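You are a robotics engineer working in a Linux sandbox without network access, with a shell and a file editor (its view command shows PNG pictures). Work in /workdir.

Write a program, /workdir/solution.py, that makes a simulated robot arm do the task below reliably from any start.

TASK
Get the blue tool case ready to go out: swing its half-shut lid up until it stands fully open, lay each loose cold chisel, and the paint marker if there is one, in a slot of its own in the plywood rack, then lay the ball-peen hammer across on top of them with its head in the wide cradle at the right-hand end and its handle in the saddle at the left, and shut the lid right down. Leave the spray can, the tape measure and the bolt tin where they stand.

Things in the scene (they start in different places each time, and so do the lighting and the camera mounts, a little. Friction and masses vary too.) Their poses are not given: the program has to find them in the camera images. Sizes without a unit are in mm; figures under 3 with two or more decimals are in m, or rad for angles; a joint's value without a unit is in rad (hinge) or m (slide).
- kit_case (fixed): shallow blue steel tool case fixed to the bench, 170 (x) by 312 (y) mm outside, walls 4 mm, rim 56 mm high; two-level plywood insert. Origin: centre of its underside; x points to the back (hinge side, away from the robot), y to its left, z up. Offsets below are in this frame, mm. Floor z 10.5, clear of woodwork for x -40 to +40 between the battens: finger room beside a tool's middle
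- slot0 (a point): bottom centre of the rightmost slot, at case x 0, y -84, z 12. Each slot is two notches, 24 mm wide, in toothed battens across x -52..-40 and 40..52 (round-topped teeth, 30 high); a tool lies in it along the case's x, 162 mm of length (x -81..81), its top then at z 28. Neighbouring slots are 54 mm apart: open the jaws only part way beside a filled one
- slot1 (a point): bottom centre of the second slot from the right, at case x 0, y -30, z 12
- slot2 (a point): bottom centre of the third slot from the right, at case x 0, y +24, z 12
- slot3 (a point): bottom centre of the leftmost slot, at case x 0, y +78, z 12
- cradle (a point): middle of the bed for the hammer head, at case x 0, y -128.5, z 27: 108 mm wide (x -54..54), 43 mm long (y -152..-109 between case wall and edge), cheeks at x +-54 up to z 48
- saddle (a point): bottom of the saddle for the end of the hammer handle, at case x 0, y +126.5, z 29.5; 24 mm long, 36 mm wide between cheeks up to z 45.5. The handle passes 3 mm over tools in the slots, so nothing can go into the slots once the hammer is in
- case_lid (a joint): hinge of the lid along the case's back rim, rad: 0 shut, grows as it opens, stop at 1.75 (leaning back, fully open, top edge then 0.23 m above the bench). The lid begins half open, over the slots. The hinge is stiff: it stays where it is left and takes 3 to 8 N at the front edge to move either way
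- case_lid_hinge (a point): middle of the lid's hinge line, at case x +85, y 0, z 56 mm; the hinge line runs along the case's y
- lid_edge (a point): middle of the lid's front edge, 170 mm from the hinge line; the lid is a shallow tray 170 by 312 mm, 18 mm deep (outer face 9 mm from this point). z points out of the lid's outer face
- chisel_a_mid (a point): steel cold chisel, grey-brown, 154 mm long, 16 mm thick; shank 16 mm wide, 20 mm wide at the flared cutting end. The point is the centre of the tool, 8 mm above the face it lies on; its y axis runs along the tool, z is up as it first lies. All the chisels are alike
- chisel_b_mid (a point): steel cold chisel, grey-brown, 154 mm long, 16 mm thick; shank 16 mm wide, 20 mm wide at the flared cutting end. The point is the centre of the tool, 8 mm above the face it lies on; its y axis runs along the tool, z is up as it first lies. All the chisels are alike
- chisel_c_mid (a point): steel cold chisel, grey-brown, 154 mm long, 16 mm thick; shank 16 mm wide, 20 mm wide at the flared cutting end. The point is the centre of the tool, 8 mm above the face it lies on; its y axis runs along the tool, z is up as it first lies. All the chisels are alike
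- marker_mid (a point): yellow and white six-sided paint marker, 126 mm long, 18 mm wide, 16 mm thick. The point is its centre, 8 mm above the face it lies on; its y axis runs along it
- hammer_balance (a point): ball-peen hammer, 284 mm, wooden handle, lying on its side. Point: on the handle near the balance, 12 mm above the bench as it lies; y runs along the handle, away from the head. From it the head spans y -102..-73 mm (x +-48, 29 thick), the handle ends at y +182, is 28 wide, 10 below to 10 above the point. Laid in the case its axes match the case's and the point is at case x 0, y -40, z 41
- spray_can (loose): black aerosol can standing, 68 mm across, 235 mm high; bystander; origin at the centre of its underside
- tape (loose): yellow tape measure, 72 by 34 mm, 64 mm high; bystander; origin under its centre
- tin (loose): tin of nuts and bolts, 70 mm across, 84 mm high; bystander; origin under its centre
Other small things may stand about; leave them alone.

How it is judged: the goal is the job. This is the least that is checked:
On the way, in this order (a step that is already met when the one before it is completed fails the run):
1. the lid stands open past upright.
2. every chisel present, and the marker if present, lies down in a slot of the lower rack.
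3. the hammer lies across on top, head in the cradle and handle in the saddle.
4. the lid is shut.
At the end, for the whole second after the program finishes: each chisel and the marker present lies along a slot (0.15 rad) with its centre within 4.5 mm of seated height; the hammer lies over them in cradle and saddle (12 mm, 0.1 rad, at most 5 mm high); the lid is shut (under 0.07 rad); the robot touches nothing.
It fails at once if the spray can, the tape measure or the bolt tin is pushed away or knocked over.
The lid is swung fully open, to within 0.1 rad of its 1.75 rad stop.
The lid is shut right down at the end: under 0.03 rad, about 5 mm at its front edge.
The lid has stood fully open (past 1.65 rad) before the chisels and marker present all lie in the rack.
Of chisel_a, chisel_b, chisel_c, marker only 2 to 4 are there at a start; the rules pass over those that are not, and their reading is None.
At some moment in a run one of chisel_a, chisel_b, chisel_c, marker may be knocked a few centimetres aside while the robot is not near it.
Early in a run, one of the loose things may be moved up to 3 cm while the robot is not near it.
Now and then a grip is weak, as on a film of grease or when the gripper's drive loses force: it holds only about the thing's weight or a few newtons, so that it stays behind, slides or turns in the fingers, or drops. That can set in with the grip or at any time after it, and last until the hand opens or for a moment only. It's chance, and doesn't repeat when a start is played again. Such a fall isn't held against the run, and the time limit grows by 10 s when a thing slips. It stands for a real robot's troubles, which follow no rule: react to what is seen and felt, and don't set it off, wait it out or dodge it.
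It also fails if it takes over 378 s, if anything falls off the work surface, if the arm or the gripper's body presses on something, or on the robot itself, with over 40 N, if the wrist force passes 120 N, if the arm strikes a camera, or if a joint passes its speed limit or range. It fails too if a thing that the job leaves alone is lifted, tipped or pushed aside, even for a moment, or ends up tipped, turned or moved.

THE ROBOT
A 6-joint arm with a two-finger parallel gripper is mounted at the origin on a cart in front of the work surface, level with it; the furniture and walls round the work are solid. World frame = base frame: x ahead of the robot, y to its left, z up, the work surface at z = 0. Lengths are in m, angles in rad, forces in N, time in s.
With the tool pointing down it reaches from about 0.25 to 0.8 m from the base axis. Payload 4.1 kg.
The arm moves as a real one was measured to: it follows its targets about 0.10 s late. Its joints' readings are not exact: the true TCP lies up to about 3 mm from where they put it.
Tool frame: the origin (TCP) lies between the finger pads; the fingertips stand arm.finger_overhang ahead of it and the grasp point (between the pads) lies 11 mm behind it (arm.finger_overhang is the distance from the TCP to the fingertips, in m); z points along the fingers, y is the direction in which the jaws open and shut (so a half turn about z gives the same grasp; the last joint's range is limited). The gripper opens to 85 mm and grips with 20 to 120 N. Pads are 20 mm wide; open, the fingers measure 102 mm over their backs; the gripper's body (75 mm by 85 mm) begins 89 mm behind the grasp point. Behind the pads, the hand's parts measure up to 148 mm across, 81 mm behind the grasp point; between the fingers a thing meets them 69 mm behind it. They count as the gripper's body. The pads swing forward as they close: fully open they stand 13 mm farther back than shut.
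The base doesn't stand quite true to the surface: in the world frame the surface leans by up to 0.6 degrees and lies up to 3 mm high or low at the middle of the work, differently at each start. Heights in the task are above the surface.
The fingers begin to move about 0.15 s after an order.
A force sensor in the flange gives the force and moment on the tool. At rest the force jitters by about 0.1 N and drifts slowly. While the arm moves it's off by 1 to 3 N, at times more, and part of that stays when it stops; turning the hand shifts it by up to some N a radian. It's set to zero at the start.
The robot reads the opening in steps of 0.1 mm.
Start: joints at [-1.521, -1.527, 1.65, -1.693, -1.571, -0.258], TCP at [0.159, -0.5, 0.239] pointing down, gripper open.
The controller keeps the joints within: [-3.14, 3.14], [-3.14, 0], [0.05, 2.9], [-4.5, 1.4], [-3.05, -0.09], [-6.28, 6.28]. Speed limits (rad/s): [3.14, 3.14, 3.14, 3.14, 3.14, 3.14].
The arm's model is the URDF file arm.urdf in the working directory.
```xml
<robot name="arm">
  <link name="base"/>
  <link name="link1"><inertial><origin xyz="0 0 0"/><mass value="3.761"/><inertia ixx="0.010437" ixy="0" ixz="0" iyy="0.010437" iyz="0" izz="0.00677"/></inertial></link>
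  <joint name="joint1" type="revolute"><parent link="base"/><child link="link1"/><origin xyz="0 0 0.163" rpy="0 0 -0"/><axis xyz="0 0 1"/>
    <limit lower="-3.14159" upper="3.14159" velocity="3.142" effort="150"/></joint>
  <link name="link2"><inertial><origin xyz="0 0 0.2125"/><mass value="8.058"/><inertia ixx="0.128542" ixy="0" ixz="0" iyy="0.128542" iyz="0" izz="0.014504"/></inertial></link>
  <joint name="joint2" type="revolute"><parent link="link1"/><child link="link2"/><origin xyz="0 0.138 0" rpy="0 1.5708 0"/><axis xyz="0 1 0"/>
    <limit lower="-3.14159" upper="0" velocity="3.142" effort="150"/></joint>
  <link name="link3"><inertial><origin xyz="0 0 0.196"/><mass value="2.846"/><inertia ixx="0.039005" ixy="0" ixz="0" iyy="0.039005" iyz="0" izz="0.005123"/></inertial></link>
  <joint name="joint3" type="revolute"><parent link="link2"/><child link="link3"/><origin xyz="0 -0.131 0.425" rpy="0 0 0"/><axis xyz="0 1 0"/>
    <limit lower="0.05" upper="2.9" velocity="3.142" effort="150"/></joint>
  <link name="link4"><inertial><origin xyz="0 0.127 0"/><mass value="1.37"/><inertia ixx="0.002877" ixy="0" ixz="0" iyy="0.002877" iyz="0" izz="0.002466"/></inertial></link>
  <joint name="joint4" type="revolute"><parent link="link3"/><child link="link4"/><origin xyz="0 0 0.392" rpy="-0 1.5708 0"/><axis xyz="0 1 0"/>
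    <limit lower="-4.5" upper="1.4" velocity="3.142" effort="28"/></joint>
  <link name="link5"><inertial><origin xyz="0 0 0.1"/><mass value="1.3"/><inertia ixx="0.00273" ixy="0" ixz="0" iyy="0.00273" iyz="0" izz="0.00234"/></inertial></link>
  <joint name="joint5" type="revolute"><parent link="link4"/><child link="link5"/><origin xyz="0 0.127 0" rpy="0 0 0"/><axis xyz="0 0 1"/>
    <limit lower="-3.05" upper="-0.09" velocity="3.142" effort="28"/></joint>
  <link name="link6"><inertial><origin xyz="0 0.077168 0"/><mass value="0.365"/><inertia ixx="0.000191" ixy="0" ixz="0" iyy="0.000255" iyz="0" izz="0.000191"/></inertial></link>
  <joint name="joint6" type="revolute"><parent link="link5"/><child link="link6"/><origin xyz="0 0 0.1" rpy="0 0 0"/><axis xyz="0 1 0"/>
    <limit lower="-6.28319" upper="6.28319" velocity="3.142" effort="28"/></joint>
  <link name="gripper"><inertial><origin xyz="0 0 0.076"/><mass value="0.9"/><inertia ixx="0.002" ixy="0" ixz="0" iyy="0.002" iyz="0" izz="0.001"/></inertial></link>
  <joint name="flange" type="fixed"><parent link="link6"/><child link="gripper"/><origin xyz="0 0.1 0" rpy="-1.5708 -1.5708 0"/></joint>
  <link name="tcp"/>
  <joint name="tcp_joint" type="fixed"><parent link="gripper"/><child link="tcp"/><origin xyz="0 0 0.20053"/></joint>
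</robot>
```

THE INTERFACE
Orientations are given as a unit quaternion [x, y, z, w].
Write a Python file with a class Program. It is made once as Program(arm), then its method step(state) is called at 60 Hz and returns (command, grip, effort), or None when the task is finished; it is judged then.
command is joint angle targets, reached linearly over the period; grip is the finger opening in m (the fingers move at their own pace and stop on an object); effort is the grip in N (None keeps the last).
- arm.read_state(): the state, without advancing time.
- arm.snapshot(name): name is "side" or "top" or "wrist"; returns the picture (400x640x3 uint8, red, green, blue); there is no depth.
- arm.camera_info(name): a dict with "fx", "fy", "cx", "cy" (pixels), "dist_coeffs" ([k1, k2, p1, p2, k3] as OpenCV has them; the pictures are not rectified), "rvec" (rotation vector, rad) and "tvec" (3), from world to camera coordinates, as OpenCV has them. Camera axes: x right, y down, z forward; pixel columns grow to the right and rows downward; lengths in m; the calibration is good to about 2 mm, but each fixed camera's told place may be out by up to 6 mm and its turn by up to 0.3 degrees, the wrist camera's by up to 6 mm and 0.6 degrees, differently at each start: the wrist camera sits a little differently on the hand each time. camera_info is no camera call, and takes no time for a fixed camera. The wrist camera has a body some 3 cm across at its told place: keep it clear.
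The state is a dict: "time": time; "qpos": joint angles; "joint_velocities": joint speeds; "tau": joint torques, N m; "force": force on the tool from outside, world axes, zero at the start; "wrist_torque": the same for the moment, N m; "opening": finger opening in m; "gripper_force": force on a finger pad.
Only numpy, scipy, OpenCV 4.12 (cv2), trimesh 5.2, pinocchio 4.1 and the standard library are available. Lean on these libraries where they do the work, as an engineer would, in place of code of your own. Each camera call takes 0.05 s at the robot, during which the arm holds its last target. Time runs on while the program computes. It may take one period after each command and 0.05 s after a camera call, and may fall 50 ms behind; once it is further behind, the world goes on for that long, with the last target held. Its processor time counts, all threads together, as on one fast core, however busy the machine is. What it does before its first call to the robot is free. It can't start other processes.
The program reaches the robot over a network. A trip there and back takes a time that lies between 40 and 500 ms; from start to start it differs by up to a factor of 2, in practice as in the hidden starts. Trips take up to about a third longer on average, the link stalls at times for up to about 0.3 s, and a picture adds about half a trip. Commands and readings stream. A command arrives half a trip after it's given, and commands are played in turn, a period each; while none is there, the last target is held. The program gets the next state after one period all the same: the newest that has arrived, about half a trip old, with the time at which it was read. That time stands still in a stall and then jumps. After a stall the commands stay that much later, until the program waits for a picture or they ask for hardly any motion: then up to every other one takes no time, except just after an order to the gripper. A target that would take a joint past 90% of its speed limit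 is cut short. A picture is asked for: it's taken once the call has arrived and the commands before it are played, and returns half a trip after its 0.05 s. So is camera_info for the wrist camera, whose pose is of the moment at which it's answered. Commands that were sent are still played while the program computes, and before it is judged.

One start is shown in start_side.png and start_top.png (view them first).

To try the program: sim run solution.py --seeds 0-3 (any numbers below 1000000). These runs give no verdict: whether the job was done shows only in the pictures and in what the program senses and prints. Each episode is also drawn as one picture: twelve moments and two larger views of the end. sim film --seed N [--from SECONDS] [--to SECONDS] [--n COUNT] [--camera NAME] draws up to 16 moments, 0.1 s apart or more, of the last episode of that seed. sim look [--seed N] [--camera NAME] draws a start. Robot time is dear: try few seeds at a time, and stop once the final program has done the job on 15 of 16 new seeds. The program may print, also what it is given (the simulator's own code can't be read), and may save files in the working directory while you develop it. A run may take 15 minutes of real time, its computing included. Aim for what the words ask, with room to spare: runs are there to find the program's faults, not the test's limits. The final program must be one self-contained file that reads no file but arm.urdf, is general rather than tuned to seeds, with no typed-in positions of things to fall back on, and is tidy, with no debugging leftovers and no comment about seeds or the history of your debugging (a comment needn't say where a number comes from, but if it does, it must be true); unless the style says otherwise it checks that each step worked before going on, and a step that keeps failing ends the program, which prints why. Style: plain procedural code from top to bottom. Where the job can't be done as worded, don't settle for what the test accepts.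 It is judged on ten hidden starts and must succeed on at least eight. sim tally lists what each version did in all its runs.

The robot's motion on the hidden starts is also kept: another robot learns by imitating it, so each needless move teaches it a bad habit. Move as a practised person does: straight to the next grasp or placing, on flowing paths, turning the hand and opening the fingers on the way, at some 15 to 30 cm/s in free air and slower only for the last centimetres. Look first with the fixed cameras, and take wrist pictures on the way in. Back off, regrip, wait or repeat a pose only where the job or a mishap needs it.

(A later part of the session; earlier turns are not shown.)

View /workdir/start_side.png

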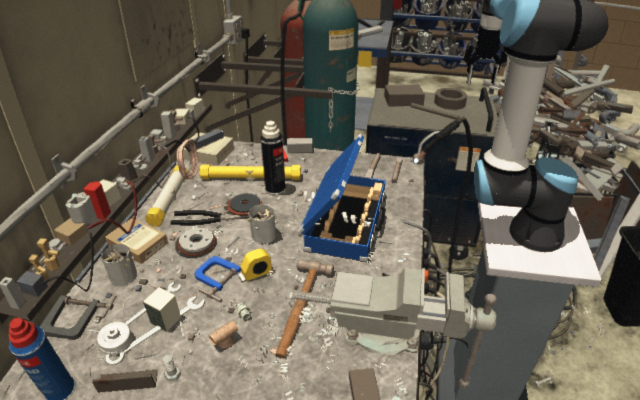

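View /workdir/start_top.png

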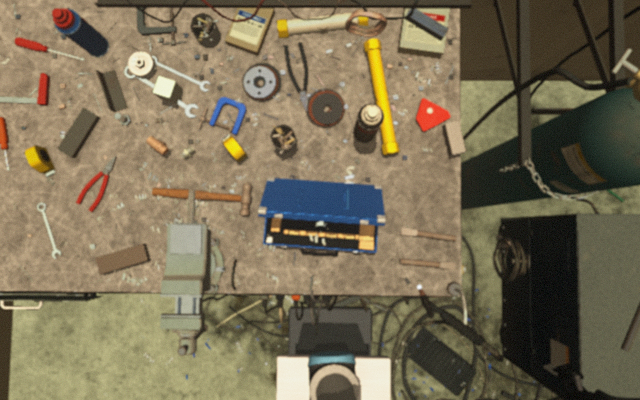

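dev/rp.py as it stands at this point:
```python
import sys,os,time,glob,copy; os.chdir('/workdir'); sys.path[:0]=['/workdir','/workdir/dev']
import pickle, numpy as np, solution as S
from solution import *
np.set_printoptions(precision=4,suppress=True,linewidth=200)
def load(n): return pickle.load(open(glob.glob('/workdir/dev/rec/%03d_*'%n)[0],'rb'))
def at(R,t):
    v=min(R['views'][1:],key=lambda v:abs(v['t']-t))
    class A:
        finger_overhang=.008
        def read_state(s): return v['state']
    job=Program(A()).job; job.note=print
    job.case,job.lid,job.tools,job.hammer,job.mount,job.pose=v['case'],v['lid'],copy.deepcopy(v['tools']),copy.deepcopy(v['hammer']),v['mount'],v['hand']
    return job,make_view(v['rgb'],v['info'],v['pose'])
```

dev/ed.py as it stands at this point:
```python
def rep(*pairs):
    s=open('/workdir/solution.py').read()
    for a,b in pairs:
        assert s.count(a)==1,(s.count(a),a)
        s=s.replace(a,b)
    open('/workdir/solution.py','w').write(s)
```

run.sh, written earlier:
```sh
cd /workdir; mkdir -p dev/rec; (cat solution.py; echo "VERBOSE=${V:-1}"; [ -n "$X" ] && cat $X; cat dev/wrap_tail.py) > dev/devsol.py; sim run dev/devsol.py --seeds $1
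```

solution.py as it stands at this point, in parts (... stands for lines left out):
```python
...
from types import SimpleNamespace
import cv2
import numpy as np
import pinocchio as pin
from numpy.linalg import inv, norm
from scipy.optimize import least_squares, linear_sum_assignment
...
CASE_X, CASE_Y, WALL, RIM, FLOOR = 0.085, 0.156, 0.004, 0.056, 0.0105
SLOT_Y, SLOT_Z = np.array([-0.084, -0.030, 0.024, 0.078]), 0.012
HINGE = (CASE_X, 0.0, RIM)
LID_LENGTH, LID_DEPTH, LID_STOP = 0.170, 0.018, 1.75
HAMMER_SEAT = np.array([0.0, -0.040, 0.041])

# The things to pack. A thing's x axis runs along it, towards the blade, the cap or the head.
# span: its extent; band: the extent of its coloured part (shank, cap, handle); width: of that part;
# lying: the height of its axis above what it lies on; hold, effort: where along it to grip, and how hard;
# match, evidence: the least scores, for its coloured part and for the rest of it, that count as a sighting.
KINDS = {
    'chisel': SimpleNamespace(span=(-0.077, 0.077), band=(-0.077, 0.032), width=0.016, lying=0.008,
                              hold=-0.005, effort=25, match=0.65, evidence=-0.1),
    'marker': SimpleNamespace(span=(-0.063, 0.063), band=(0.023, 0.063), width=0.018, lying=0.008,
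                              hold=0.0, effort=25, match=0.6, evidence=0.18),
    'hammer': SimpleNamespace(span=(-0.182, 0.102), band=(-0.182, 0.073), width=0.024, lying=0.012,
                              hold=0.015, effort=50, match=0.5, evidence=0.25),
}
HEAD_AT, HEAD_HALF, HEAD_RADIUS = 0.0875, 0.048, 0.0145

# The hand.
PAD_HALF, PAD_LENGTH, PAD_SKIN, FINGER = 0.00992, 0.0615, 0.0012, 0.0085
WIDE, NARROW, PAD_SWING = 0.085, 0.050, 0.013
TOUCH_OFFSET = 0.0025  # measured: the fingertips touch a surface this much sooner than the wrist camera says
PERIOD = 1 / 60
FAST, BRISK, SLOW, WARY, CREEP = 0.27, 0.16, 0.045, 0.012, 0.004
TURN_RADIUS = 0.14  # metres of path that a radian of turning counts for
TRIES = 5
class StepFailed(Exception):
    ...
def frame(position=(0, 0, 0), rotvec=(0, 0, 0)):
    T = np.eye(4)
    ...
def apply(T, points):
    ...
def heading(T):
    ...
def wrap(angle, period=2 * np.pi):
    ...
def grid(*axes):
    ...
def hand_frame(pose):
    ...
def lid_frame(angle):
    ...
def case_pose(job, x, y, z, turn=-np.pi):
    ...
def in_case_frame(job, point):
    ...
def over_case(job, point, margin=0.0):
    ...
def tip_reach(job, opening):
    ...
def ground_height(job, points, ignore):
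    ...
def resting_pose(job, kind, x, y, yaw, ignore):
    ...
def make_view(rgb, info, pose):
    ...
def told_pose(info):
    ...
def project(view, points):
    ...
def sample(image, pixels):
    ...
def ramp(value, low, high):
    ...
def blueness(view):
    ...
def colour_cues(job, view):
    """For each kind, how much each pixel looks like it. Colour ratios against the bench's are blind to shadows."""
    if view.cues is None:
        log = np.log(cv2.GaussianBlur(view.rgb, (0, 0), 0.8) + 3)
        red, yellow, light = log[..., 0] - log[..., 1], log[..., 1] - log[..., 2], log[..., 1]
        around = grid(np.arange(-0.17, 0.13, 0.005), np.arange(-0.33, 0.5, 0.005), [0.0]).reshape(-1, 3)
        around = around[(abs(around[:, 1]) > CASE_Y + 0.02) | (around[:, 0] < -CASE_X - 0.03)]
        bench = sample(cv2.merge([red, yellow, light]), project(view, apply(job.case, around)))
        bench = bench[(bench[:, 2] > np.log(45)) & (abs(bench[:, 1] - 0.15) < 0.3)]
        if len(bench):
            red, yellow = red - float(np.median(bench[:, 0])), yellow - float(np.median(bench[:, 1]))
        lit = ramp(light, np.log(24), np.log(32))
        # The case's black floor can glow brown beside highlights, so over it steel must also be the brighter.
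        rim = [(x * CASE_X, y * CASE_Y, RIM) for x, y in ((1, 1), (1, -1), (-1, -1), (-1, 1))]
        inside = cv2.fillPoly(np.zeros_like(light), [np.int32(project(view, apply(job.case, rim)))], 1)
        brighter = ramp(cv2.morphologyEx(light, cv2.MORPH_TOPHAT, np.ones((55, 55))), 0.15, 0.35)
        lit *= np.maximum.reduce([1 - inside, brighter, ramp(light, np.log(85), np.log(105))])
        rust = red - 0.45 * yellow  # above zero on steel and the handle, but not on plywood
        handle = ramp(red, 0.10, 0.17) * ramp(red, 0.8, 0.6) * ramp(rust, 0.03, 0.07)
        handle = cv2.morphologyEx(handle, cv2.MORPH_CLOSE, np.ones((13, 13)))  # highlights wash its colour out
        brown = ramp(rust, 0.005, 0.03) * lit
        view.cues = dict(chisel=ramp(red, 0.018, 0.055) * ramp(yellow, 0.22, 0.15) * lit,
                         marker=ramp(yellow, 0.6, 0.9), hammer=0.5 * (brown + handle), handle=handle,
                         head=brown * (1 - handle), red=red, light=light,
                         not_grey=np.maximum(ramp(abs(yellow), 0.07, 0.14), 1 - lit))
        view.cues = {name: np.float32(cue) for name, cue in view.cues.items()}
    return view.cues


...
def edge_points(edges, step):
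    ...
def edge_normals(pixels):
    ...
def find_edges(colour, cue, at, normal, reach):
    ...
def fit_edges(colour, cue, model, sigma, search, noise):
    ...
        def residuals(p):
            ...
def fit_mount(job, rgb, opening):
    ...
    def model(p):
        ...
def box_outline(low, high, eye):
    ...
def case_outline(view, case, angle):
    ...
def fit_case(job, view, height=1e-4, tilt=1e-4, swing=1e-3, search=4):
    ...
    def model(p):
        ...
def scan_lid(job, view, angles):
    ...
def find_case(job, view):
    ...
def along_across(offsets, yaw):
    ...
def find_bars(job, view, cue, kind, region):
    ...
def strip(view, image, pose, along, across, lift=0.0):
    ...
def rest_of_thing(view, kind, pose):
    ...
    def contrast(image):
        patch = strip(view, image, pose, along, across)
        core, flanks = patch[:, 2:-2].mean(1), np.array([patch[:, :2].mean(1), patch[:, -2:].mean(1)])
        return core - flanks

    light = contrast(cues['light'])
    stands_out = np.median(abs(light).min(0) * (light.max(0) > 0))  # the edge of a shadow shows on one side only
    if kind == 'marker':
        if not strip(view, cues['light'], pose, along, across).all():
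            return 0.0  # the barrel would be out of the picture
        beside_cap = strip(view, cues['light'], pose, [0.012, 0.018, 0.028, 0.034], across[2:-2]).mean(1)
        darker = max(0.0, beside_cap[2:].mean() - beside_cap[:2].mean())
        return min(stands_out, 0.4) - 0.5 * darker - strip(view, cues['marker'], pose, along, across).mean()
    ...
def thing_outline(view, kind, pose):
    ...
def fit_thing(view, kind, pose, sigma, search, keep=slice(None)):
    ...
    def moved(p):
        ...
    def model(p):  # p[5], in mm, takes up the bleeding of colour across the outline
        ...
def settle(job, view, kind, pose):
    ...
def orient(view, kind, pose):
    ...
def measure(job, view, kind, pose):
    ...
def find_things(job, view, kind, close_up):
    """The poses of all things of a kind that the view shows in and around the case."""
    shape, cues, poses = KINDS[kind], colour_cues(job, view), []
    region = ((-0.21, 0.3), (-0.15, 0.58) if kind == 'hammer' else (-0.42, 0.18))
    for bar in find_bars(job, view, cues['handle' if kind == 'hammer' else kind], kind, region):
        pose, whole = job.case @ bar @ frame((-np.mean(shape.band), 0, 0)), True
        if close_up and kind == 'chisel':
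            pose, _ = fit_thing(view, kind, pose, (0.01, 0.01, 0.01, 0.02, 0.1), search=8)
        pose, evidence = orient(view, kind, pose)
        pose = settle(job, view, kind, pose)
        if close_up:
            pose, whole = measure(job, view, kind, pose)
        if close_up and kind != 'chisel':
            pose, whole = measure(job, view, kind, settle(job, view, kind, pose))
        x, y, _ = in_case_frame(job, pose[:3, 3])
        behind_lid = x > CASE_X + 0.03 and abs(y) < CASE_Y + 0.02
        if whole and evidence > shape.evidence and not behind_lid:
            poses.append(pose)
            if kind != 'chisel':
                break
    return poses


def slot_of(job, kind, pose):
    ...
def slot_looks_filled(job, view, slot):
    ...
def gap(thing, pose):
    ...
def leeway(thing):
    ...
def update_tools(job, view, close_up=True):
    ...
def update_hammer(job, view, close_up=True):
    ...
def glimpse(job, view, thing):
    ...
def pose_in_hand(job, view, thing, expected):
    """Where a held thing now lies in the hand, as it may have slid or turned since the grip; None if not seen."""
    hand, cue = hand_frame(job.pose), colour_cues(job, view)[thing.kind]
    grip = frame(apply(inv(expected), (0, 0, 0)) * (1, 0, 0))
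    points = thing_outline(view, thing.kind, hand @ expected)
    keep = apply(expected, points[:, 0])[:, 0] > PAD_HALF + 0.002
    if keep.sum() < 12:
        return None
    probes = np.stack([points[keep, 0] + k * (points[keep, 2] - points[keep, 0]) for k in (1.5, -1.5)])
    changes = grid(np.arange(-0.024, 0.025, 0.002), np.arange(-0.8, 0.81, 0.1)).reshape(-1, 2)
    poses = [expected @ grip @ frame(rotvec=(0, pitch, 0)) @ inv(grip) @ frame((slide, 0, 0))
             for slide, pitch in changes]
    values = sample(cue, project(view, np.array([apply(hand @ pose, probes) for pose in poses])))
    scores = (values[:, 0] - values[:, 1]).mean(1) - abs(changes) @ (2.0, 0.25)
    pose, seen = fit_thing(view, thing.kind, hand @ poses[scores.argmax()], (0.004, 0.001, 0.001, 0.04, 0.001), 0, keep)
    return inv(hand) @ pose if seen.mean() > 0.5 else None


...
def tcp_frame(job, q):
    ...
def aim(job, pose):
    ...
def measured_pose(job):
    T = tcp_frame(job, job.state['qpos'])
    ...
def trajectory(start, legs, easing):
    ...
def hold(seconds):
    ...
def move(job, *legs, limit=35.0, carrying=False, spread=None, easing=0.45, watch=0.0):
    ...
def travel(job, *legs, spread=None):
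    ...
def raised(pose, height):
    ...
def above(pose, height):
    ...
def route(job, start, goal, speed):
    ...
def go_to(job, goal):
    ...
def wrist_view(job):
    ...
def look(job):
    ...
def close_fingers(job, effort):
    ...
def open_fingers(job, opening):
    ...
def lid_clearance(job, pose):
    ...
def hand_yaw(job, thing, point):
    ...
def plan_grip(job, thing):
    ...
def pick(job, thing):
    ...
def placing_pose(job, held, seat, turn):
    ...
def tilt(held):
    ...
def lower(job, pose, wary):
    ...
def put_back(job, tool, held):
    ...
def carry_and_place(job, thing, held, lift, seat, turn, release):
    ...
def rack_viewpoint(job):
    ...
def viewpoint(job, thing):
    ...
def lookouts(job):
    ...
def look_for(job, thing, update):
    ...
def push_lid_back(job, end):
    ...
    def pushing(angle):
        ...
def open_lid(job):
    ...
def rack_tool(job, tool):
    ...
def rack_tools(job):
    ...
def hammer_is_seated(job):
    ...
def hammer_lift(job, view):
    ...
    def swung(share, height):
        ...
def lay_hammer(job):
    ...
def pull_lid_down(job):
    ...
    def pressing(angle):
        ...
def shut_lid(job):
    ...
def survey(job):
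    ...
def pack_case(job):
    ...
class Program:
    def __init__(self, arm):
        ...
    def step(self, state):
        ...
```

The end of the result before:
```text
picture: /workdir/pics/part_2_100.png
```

```bash
cd /workdir; cp dev/sol_notes.py solution.py; bash dev/run.sh 100 | grep -v "case fit"
```

```text
seed 100: ran (65.28 s, 1.65 s of it while the program computed)
  peaks (forces smoothed over 0.04 s; joint_speed as a share of its limit): {'wrist_N': 33.69, 'joint_speed': 0.51}
  printed:
    0.0 chisel 0.97 [0.18, 0.04] True [-0.0628 -0.2739  0.008 ] 1.675
    0.0 chisel 0.93 [-0.34, 0.23] True [ 0.0085 -0.2897  0.008 ] -1.54
    0.0 marker 0.81 [-0.09, 0.4] True [-0.1447 -0.2668  0.008 ] -1.596
    0.0 hammer 0.94 [0.06, 0.84] True [0.1218 0.3303 0.012 ] -1.502
    7.5 lid 1.7362621373989178 [ 0.5347  0.0079 -0.0028] [-0.0052  0.0016  0.1204]
    9.7 chisel 0.95 [0.01, 0.34] True [ 0.0048 -0.2853  0.0081] -1.528
    9.7 chisel 0.91 [0.3, -0.01] True [-0.067  -0.2716  0.0081] 1.686
    9.7 marker 0.97 [-0.17, 0.2] True [-0.1107 -0.2539  0.008 ] -1.697
    10.9 chisel 0.93 [0.44, 0.01] True [-0.0665 -0.2724  0.0082] 1.684
    10.9 chisel 0.92 [0.02, 0.36] True [ 0.0053 -0.2858  0.0082] -1.531
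    10.9 marker 0.96 [0.0, 0.4] True [-0.1107 -0.2545  0.008 ] -1.688
    12.3 pick marker [ 0.4554 -0.258   0.0116 -1.6876] 0.04 None False
    13.7 place marker [ 0.4613 -0.241   0.0954 -1.7836] dropped False
    The marker was dropped on the way; looking for it again.
    14.7 chisel 0.94 [0.44, 0.01] True [-0.0667 -0.2724  0.0082] 1.685
    14.7 chisel 0.92 [0.03, 0.35] True [ 0.0053 -0.2855  0.0082] -1.53
    14.7 marker 0.95 [0.0, 0.4] True [-0.1109 -0.2546  0.008 ] -1.683
    16.1 pick marker [ 0.4552 -0.2582  0.0116 -1.6826] 0.04 None False
    19.0 in hand marker [ 0. -0.] 0.9999999999999999 1.0 [-0.0005 -0.     -0.0001] [ 0.     -0.0016 -0.0001]
    20.5 place marker [ 0.5373 -0.021   0.023  -3.0232] None False
    23.4 chisel 0.91 [0.31, 0.0] True [-0.0664 -0.2736  0.0082] 1.686
    23.4 chisel 0.89 [0.19, 0.38] True [ 0.0057 -0.2869  0.0082] -1.528
    24.7 pick chisel [ 0.5013 -0.2756  0.012  -1.4558] 0.05 None False
    28.0 in hand chisel [ 0. -0.] 0.3865017294883727 0.5263157894736842 [0.0006 0.0008 0.0001] [-0.     -0.0082  0.0001]
    29.4 place chisel [ 0.5265  0.0318  0.0229 -3.0235] None False
    32.4 chisel 0.93 [0.04, 0.37] True [ 0.0051 -0.2881  0.0081] -1.53
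    33.8 pick chisel [ 0.5736 -0.2712  0.0122 -1.5305] 0.05 None False
    37.2 in hand chisel [-0.004  0.3  ] 0.4837004585266115 0.8333333333333334 [-0.0035 -0.0006 -0.0004] [0.     0.3011 0.    ]
    41.7 place chisel [ 0.5289  0.0866  0.0225 -3.0214] None True
    44.0 chisel 0.96 [0.15, -0.08] True [-0.0004  0.078   0.0201] -3.024
    44.0 chisel 0.79 [-0.25, 0.15] True [-0.      0.0233  0.0215] 0.115
    44.0 marker 0.96 [0.4, 0.0] True [-0.0001 -0.0307  0.0202] -3.033
    46.7 hammer 0.92 [0.26, 0.88] True [0.1238 0.3349 0.012 ] -1.494
    46.7 hammer seat [ 0.1238  0.3749 -0.029 ] -0.04417002012146476 -0.0006285987179724838
    48.0 pick hammer [ 0.6187  0.3405  0.0084 -1.4942] 0.05 None False
    48.6 hidden 0.36423420054571964
    52.1 in hand hammer [ 0.002 -0.2  ] 0.40540613746643056 0.6964285714285714 [ 0.0017  0.0003 -0.0026] [-0.     -0.1902  0.0002]
    56.4 place hammer [ 0.5399 -0.0443  0.04   -1.4503] None True
    58.4 hammer 0.9 [0.02, 0.79] True [-0.0003 -0.0396  0.0382] -1.45
    58.4 hammer seat [-0.0003  0.0004 -0.0028] 0.0015427448572347124 -0.009241746142769269
    62.9 shut blocked 1.0793003226039488e-05
    Packed 3 tools and the hammer, and shut the lid.
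    dev/rec/024_4134.pkl
seed 100 drawn, picture: /workdir/pics/film_32_100.png
1 run
```

```bash
cd /workdir/dev; cat > c1.py <<'E'
from rp import *
o=[]
for a in sys.argv[1:]:
    n,t,k=a.split(':'); job,v=at(load(int(n)),float(t)); c=colour_cues(job,v)
    sl=np.s_[20:330,230:480]
    g=lambda x:np.uint8(np.dstack([x[sl]]*3).clip(0,1)*255)
    o.append(np.vstack([np.uint8((v.rgb[sl]/255)**0.6*255),g(c[k]),g(c['red']*5+.2)]))
cv2.imwrite('dev/m.png',np.hstack(o)[...,::-1])
E
python c1.py 24:28:chisel 24:37.2:chisel 24:52.1:hammer 17:37.5:chisel 17:21.3:chisel 14:39:chisel 14:21.1:chisel 23:33.8:chisel
```

View /workdir/dev/m.png

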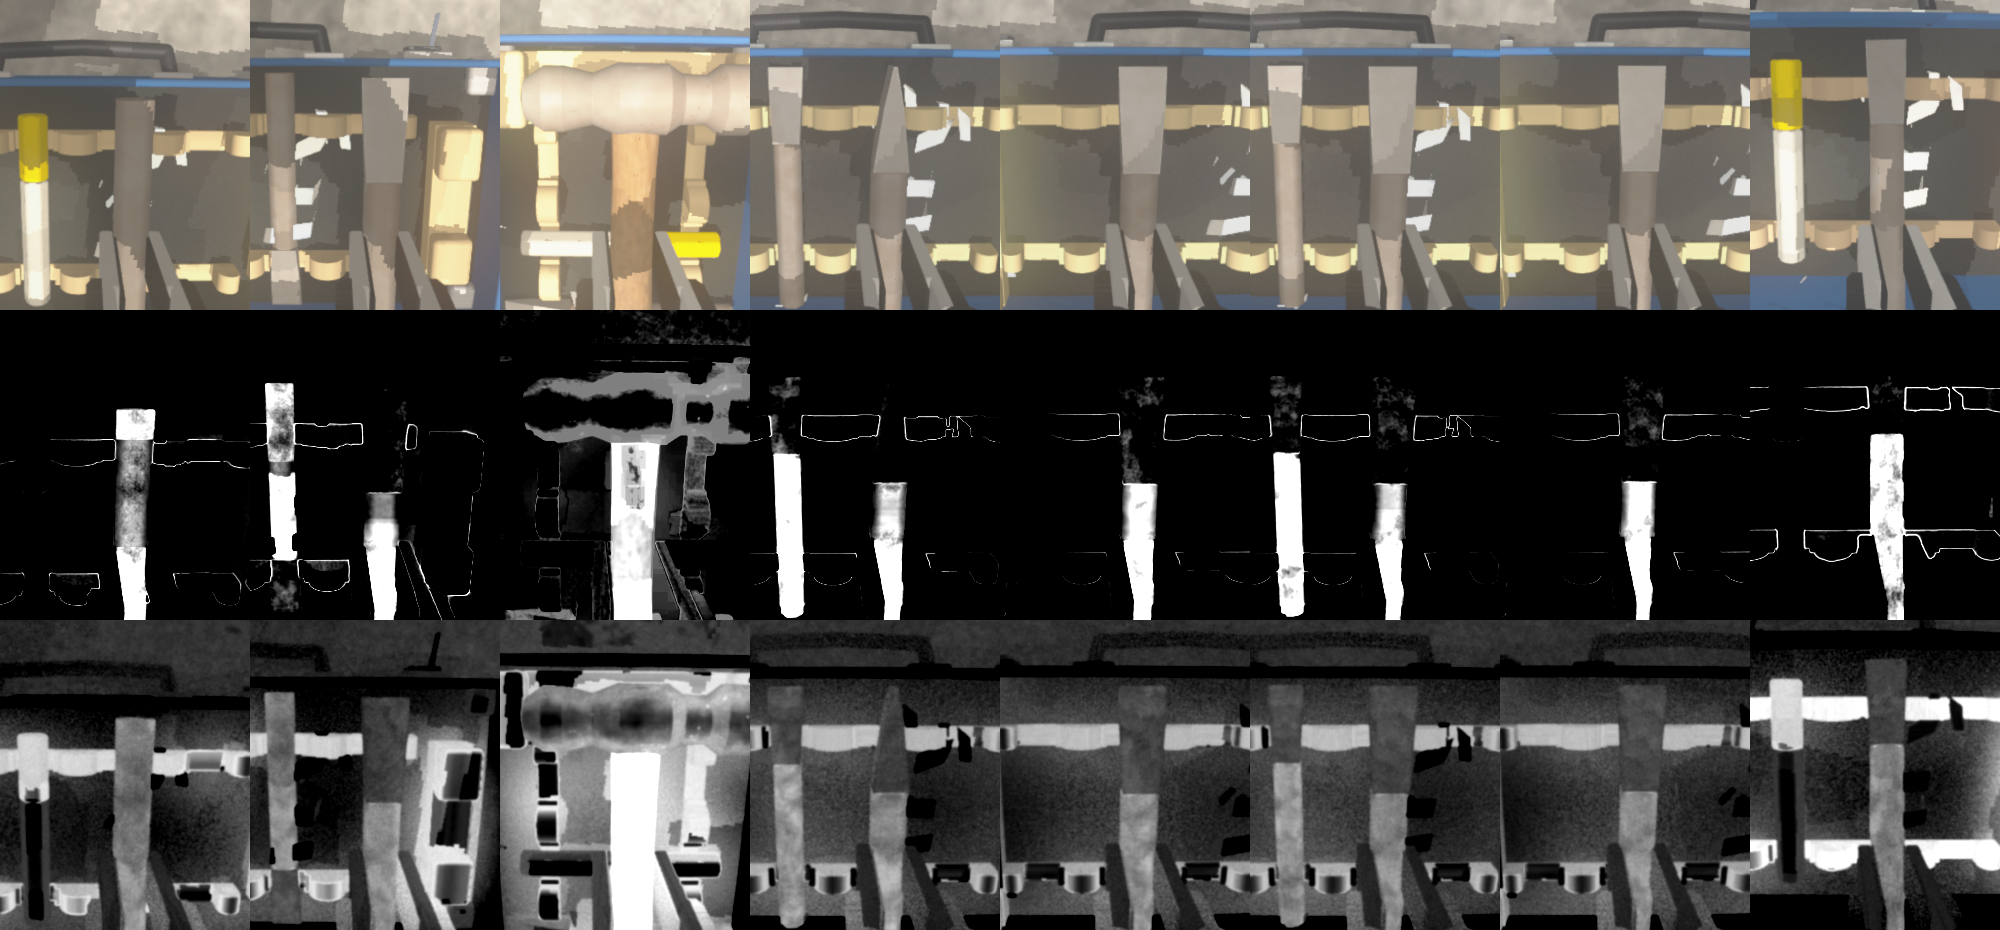

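```bash
cd /workdir/dev; cat > c2.py <<'E'
from rp import *
def chans(job,view):
    log = np.log(cv2.GaussianBlur(view.rgb, (0, 0), 0.8) + 3)
    red, yellow, light = log[..., 0] - log[..., 1], log[..., 1] - log[..., 2], log[..., 1]
    r0=float((red-colour_cues(job,view)['red'])[0,0])
    around = grid(np.arange(-0.17, 0.13, 0.005), np.arange(-0.33, 0.5, 0.005), [0.0]).reshape(-1, 3)
    around = around[(abs(around[:, 1]) > CASE_Y + 0.02) | (around[:, 0] < -CASE_X - 0.03)]
    bench = sample(cv2.merge([red, yellow, light]), project(view, apply(job.case, around)))
    bench = bench[(bench[:, 2] > np.log(45)) & (abs(bench[:, 1] - 0.15) < 0.3)]
    return red-r0, yellow-np.median(bench[:,1]), light
if __name__=='__main__':
  o=[]
  for a in sys.argv[1:]:
    n,t=a.split(':'); job,v=at(load(int(n)),float(t)); red,yellow,light=chans(job,v)
    sl=np.s_[20:330,150:550]
    g=lambda x:np.uint8(np.dstack([x[sl]]*3).clip(0,1)*255)
    un=ramp(red, 0.018, 0.055) * ramp(yellow, 0.22, 0.15)*ramp(light, np.log(24), np.log(32))
    o.append(np.vstack([np.uint8(v.rgb[sl]),g(v.cues['chisel']),g(un),g((red-0.45*yellow)*8+.3)]))
  cv2.imwrite('dev/m.png',np.hstack(o)[...,::-1])
E
python c2.py 24:28 24:37.2 24:44 23:33.8 9:33.5
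```

View /workdir/dev/m.png

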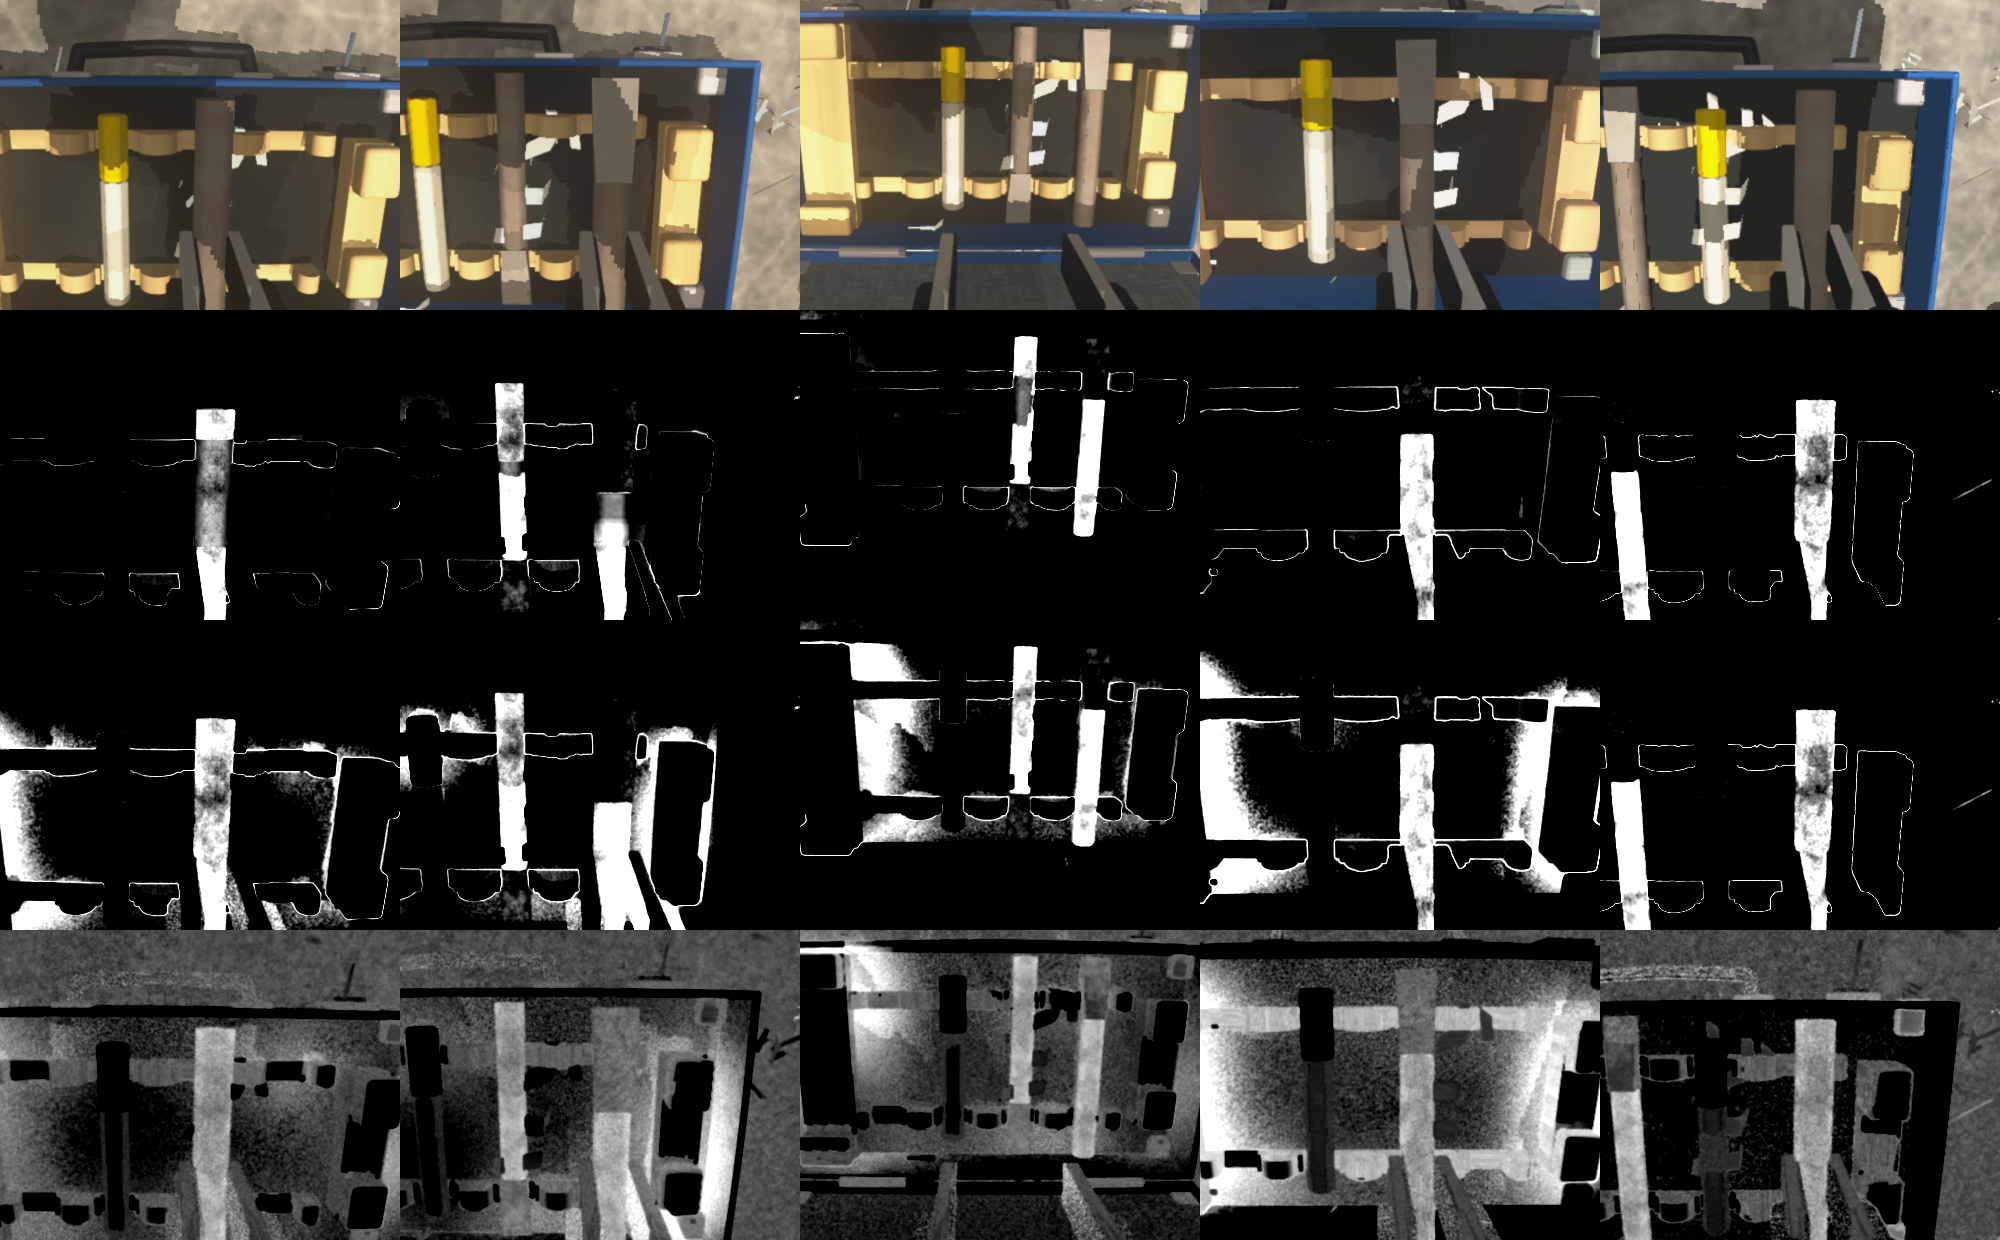

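```bash
cd /workdir/dev; cat > e15.py <<'E'
from ed import rep
rep(
("""        lit = ramp(light, np.log(24), np.log(32))
""","""        lit = ramp(light, np.log(24), np.log(32))
        shank = ramp(red, 0.018, 0.055) * ramp(yellow, 0.22, 0.15) * lit
"""),
("""        # The case's black floor can glow brown beside highlights, so over it steel must also be the brighter.
""","""        # The case's black floor can glow brown beside highlights, so over it steel should also be the brighter.
"""),
("""        lit *= np.maximum.reduce([1 - inside, brighter, ramp(light, np.log(85), np.log(105))])
""","""        no_glow = np.maximum.reduce([1 - inside, brighter, ramp(light, np.log(85), np.log(105))])
        lit *= no_glow
"""),
("""dict(chisel=ramp(red, 0.018, 0.055) * ramp(yellow, 0.22, 0.15) * lit,
""","""dict(chisel=shank * (0.6 + 0.4 * no_glow), shank=shank * no_glow,
"""),
("cues['handle' if kind == 'hammer' else kind], kind","cues[shape.part], kind"),
("marker=ramp(yellow, 0.6, 0.9), hammer=","marker=cap, cap=cap, hammer="),
("""        brown = ramp(rust, 0.005, 0.03) * lit
""","""        brown, cap = ramp(rust, 0.005, 0.03) * lit, ramp(yellow, 0.6, 0.9)
"""),
("strip(view, cues['marker'], pose","strip(view, cues['cap'], pose"),
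("SimpleNamespace(span=(-0.077, 0.077),","SimpleNamespace(span=(-0.077, 0.077), part='shank',"),
("SimpleNamespace(span=(-0.063, 0.063),","SimpleNamespace(span=(-0.063, 0.063), part='cap',"),
("SimpleNamespace(span=(-0.182, 0.102),","SimpleNamespace(span=(-0.182, 0.102), part='handle',"),
("band: the extent of its coloured part (shank, cap, handle); width: of that part;","part, band, width: the name, extent and width of its coloured part;"),
("""For each kind, how much each pixel looks like it. Colour ratios against the bench's are blind to shadows.""",
 """How much each pixel looks like each kind or part. Colour ratios against the bench's are blind to shadows."""),
("""    scores = (values[:, 0] - values[:, 1]).mean(1) - abs(changes) @ (2.0, 0.25)
""","""    rise, at_end = values[:, 0] - values[:, 1], np.flatnonzero(keep) < 16
    scores = rise @ np.where(at_end, 0.5 / max(at_end.sum(), 1), 0.5 / max((~at_end).sum(), 1))
    scores -= abs(changes) @ (2.0, 0.15) + 0.08 * (abs(changes[:, 1]) > 0.05)  # most grips hold
"""),
("TRIES = 5","TRIES = 7"),
)
E
python e15.py; cat > ih.py <<'E'
from rp import *
from types import SimpleNamespace as NS
for n in range(9,int(sys.argv[1])):
    R=load(n); pk=None
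    for t,a in R['notes']:
        if a[0]=='pick': pk=a
        if a[0]=='in hand':
            job,v=at(R,t); kind=a[1]
            th=job.hammer if kind=='hammer' else min([x for x in job.tools if x.kind==kind],key=lambda x:norm(x.pose[:2,3]-pk[2][:2]))
            held=inv(hand_frame(pk[2]))@th.pose
            held=frame((held[0, 3], 0, held[2, 3]), (np.pi, 0, 0)) @ frame(rotvec=(0, 0, np.pi * (held[0, 0] < 0)))@ frame(rotvec=(0, np.arcsin(held[2, 0]), 0))
            s='%d %.1f %s %+d p0 %.2f old %s|'%(n,t,kind,np.sign(held[0,0]),np.arcsin(held[2,0]),a[2])
            for dx,dp in ((0,0),(.01,0),(-.01,0),(0,.4),(0,-.4)):
                N=[]; job.note=lambda *a:N.append(a)
                g=frame(apply(inv(held),(0,0,0))*(1,0,0))
                r=pose_in_hand(job,v,th,held@g@frame(rotvec=(0,dp,0))@inv(g)@frame((dx,0,0)))
                s+='   None      ' if r is None else ' %5.1f %5.2f |'%((apply(inv(r),(0,0,0))[0]-apply(inv(held),(0,0,0))[0])*-1000,np.arcsin(r[2,0]))
                if dx==dp==0 and N: s+='(%.2f %.2f)'%(N[0][3],N[0][4])
            print(s)
E
python ih.py 25
```

```text
9 14.8 chisel +1 p0 0.00 old [ 0. -0.]|  -0.5 -0.00 |(0.96 1.00)  -0.4 -0.01 |  -0.6 -0.00 |  -0.3 -0.00 |   8.6 -0.38 |
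9 23.9 marker +1 p0 0.00 old [ 0.  -0.1]|  -0.7  0.00 |(0.97 1.00)  -0.7  0.00 |  -0.7  0.00 |  -0.5  0.01 |  -0.5  0.01 |
9 33.5 chisel -1 p0 -0.00 old [0.  0.1]|   0.6  0.01 |(0.89 1.00)   0.6  0.01 |   0.6  0.02 |   0.7  0.07 |   0.7  0.07 |
9 45.3 hammer +1 p0 -0.00 old [ 0. -0.]|  -1.1  0.02 |(0.56 1.00)  -1.1  0.01 |  -1.1  0.02 |  -1.0 -0.01 |  -1.1  0.02 |
10 14.4 marker +1 p0 0.00 old [ 0. -0.]|  -1.0  0.00 |(1.00 1.00)  -1.0  0.00 |  -1.0  0.00 |  -0.8  0.01 |  -1.0 -0.02 |
10 23.3 chisel -1 p0 -0.00 old [0.  0.1]|   0.6 -0.01 |(0.93 1.00)   0.7 -0.01 |   0.7  0.00 |   1.0  0.05 |   0.6 -0.01 |
10 33.3 chisel +1 p0 0.00 old [ 0. -0.]|  -0.2 -0.00 |(1.00 1.00)  -0.1 -0.01 |  -0.3  0.00 |  -1.1  0.10 |   8.4 -0.38 |
10 44.8 hammer +1 p0 0.01 old [ 0. -0.]|  -0.7  0.02 |(0.54 1.00)  -0.7  0.02 |  -0.7  0.03 |  -0.7  0.03 |  -0.7  0.03 |
11 14.7 chisel +1 p0 -0.00 old [ 0. -0.]|   0.1 -0.01 |(0.98 1.00)   0.1 -0.01 |  -0.1 -0.01 |  -1.7  0.39 |   9.2 -0.39 |
11 24.0 marker +1 p0 -0.00 old [ 0. -0.]|  -0.5  0.01 |(0.99 1.00)  -0.5  0.01 |  -0.5  0.01 |  -0.4  0.01 |  -0.4  0.01 |
11 33.6 chisel +1 p0 -0.00 old [ 0. -0.]|  -0.2 -0.00 |(0.99 1.00)  -0.1 -0.01 |  -0.2 -0.00 |  -2.1  0.39 |   3.3 -0.20 |
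11 45.2 hammer +1 p0 -0.00 old [ 0. -0.]|  -0.3  0.02 |(0.58 0.89)  -0.3  0.01 |  -0.4  0.02 |  -0.3  0.02 |  -0.3  0.02 |
12 14.1 chisel +1 p0 0.00 old [ 0. -0.]|  -0.1 -0.00 |(1.00 1.00)  -0.0 -0.01 |  -0.1 -0.00 |   0.1 -0.00 |   9.4 -0.39 |
12 23.0 chisel +1 p0 0.00 old [ 0. -0.]|  -0.3  0.01 |(1.00 1.00)  -0.2  0.00 |  -0.1  0.00 |  -1.9  0.20 |   3.5 -0.19 |
12 32.4 marker +1 p0 -0.00 old [ 0. -0.]|  -0.2 -0.00 |(1.00 1.00)  -0.2 -0.00 |  -0.2 -0.00 |  -0.1  0.00 |  -0.1  0.00 |
12 44.2 hammer +1 p0 -0.00 old [ 0. -0.]|  -0.5  0.00 |(0.60 1.00)  -0.5  0.00 |  -0.5  0.01 |  -0.5  0.00 |  -0.5  0.01 |
13 20.9 chisel +1 p0 0.00 old [ 0. -0.]|  -0.1  0.00 |(0.98 1.00)  -0.0 -0.00 |  -0.1 -0.00 |  -2.2  0.39 |   9.6 -0.39 |
14 21.1 chisel +1 p0 -0.00 old [-0.002  0.2  ]|   0.9 -0.00 |(0.89 1.00)   1.1 -0.01 |   0.9 -0.00 |  -1.1  0.39 |   1.2 -0.01 |
14 39.0 chisel +1 p0 -0.01 old [-0.002  0.1  ]|   0.1 -0.00 |(0.81 1.00)   0.2 -0.01 |   0.1 -0.00 |  -2.1  0.38 |   0.2 -0.00 |
15 18.0 chisel -1 p0 -0.01 old [0.  0.1]|   0.4  0.02 |(0.86 0.97)   0.4  0.02 |   0.4  0.03 |  -1.1  0.31 |   0.3  0.02 |
15 31.5 chisel -1 p0 -0.03 old [-0.002  0.5  ]|  -2.7  0.53 |(0.72 0.97)  -1.9  0.51 | -15.3  0.58 |  -2.6  0.53 |  -7.8  0.45 |
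15 37.8 chisel +1 p0 -0.37 old [-0.002  0.1  ]|   1.0 -0.37 |(0.95 1.00)   1.2 -0.38 |   None        -6.6  0.03 |   4.9 -0.47 |
15 52.2 chisel +1 p0 -0.00 old [ 0.002 -0.   ]|   2.2 -0.00 |(0.98 1.00)   2.2 -0.00 |   2.1 -0.00 |   0.2  0.39 |   3.8 -0.10 |
15 68.6 marker +1 p0 0.01 old [ 0. -0.]|   0.4  0.02 |(1.00 1.00)   0.4  0.02 |   0.4  0.02 |   0.8  0.09 |   0.5  0.02 |
15 84.2 hammer +1 p0 0.12 old [ 0. -0.]|  -1.2  0.14 |(0.60 1.00)  -1.2  0.14 |  -1.2  0.14 |  -1.2  0.14 |  -1.2  0.14 |
16 22.0 chisel +1 p0 0.00 old [ 0. -0.]|  -0.1 -0.01 |(0.97 1.00)   0.1 -0.02 |  -0.1 -0.00 |  -2.2  0.39 |   9.6 -0.39 |
16 38.3 chisel -1 p0 -0.11 old [-0.002 -0.   ]|  -1.1 -0.10 |(0.92 1.00)  -1.1 -0.11 |  -1.2 -0.10 |  -0.6 -0.01 |  -1.2 -0.10 |
16 61.8 hammer +1 p0 -0.21 old [ 0. -0.]|  -0.8 -0.20 |(0.63 0.93)  -0.8 -0.20 |  -0.8 -0.20 |  -5.3  0.12 |  -0.8 -0.22 |
17 21.3 chisel +1 p0 -0.00 old [ 0. -0.]|  -0.0 -0.01 |(0.83 1.00)   0.2 -0.02 |  -0.1 -0.01 |  -1.7  0.19 |   6.2 -0.29 |
17 37.5 chisel +1 p0 -0.00 old [0.  0.1]|  -0.5  0.09 |(0.64 1.00)  -0.2  0.07 |  -0.4  0.09 |  -1.7  0.38 |   2.3 -0.10 |
17 57.5 hammer +1 p0 0.20 old [-0.024 -0.   ]| -22.3  0.19 |(0.28 0.54)   None         None       -18.4  0.63 | -19.8 -0.12 |
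17 68.8 hammer +1 p0 0.09 old [ 0.016 -0.   ]|  16.6  0.09 |(0.57 1.00)  16.6  0.09 |   None        16.6  0.09 |  16.7  0.09 |
19 20.6 marker +1 p0 -0.16 old [ 0.002 -0.   ]|   1.7 -0.15 |(1.00 1.00)   1.9 -0.16 |   1.8 -0.15 |   1.7 -0.06 |   2.0 -0.15 |
19 40.5 chisel +1 p0 -0.01 old [ 0. -0.]|  -0.7 -0.02 |(0.99 1.00)  -0.5 -0.03 |  -0.7 -0.02 |  -0.4 -0.02 |   9.6 -0.40 |
19 57.2 chisel +1 p0 0.01 old [ 0. -0.]|   0.4  0.00 |(0.99 1.00)   0.5 -0.00 |   0.4  0.00 |   0.6  0.00 |  10.2 -0.38 |
19 75.4 hammer +1 p0 -0.20 old [ 0. -0.]|  -1.3 -0.21 |(0.61 1.00)  -1.3 -0.21 |  -1.3 -0.21 |  -1.3 -0.21 |  -1.3 -0.23 |
20 18.4 marker +1 p0 -0.00 old [ 0. -0.]|  -0.4  0.01 |(1.00 1.00)  -0.4  0.01 |  -0.4  0.01 |  -0.3 -0.02 |  -0.3  0.01 |
20 43.0 chisel +1 p0 -0.32 old [0.  0.1]|   3.1 -0.33 |(0.96 1.00)   3.4 -0.33 |   None        -4.2  0.07 |   7.1 -0.42 |
20 63.7 hammer +1 p0 0.00 old [ 0. -0.]|  -0.9 -0.00 |(0.57 1.00)  -0.9 -0.01 |  -1.0  0.00 |  -0.8 -0.03 |  -0.9  0.00 |
21 15.0 marker +1 p0 -0.00 old [ 0. -0.]|  -0.8  0.00 |(1.00 1.00)  -0.8  0.00 |  -0.8  0.00 |  -0.7  0.01 |  -0.7  0.01 |
21 24.8 chisel +1 p0 -0.00 old [ 0.002 -0.1  ]|  -0.3  0.00 |(0.89 0.96)  -0.1 -0.01 |  -0.1 -0.00 |  -1.3  0.10 |   1.4 -0.09 |
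21 36.5 hammer +1 p0 -0.00 old [ 0. -0.]|   0.1  0.00 |(0.59 1.00)   0.1  0.00 |   0.1  0.01 |   0.2  0.01 |   1.8 -0.12 |
22 19.2 marker +1 p0 -0.01 old [ 0. -0.]|  -0.3 -0.02 |(1.00 1.00)  -0.3 -0.02 |  -0.3 -0.02 |  -0.2 -0.01 |  -0.2 -0.01 |
22 30.8 chisel +1 p0 -0.00 old [ 0. -0.]|  -0.5  0.01 |(0.99 1.00)  -0.4 -0.01 |  -0.4 -0.00 |  -0.4  0.01 |   2.8 -0.16 |
22 42.2 hammer +1 p0 -0.01 old [ 0. -0.]|  -0.1  0.01 |(0.62 1.00)  -0.1  0.01 |  -0.1  0.01 |  -0.1  0.01 |   0.1  0.00 |
23 24.2 marker +1 p0 -0.00 old [ 0. -0.]|  -0.3 -0.02 |(1.00 1.00)  -0.3 -0.02 |  -0.3 -0.02 |  -0.2 -0.04 |  -0.2 -0.01 |
23 33.8 chisel +1 p0 -0.00 old [0.002 0.4  ]|   4.3  0.39 |(0.81 1.00)   4.3  0.37 |   4.4  0.40 |   4.3  0.39 |   4.1  0.39 |
23 45.1 chisel +1 p0 -0.00 old [ 0. -0.]|  -0.1 -0.00 |(0.96 1.00)   0.1 -0.01 |   0.0  0.00 |  -1.8  0.19 |   3.5 -0.19 |
23 56.9 hammer +1 p0 -0.00 old [ 0. -0.]|   0.5 -0.00 |(0.58 0.98)   0.5 -0.00 |   0.5 -0.00 |   0.5 -0.00 |   1.9 -0.12 |
24 19.0 marker +1 p0 -0.01 old [ 0. -0.]|  -0.5 -0.01 |(1.00 1.00)  -0.5 -0.01 |  -0.5 -0.01 |  -0.4 -0.00 |  -0.4 -0.00 |
24 28.0 chisel -1 p0 0.01 old [ 0. -0.]|   0.4  0.02 |(0.74 0.97)   0.5  0.02 |   0.4  0.03 |   0.5  0.09 |  -2.2 -0.36 |
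24 37.2 chisel +1 p0 -0.00 old [-0.004  0.3  ]|  -0.3 -0.01 |(0.71 1.00)  -0.2 -0.01 |  -0.3 -0.01 |  -2.6  0.39 |  -0.0 -0.01 |
24 52.1 hammer +1 p0 -0.00 old [ 0.002 -0.2  ]|  -0.3 -0.02 |(0.38 0.75)  -0.3 -0.01 |  -0.4 -0.01 |   1.3 -0.19 |  -0.2 -0.04 |
```

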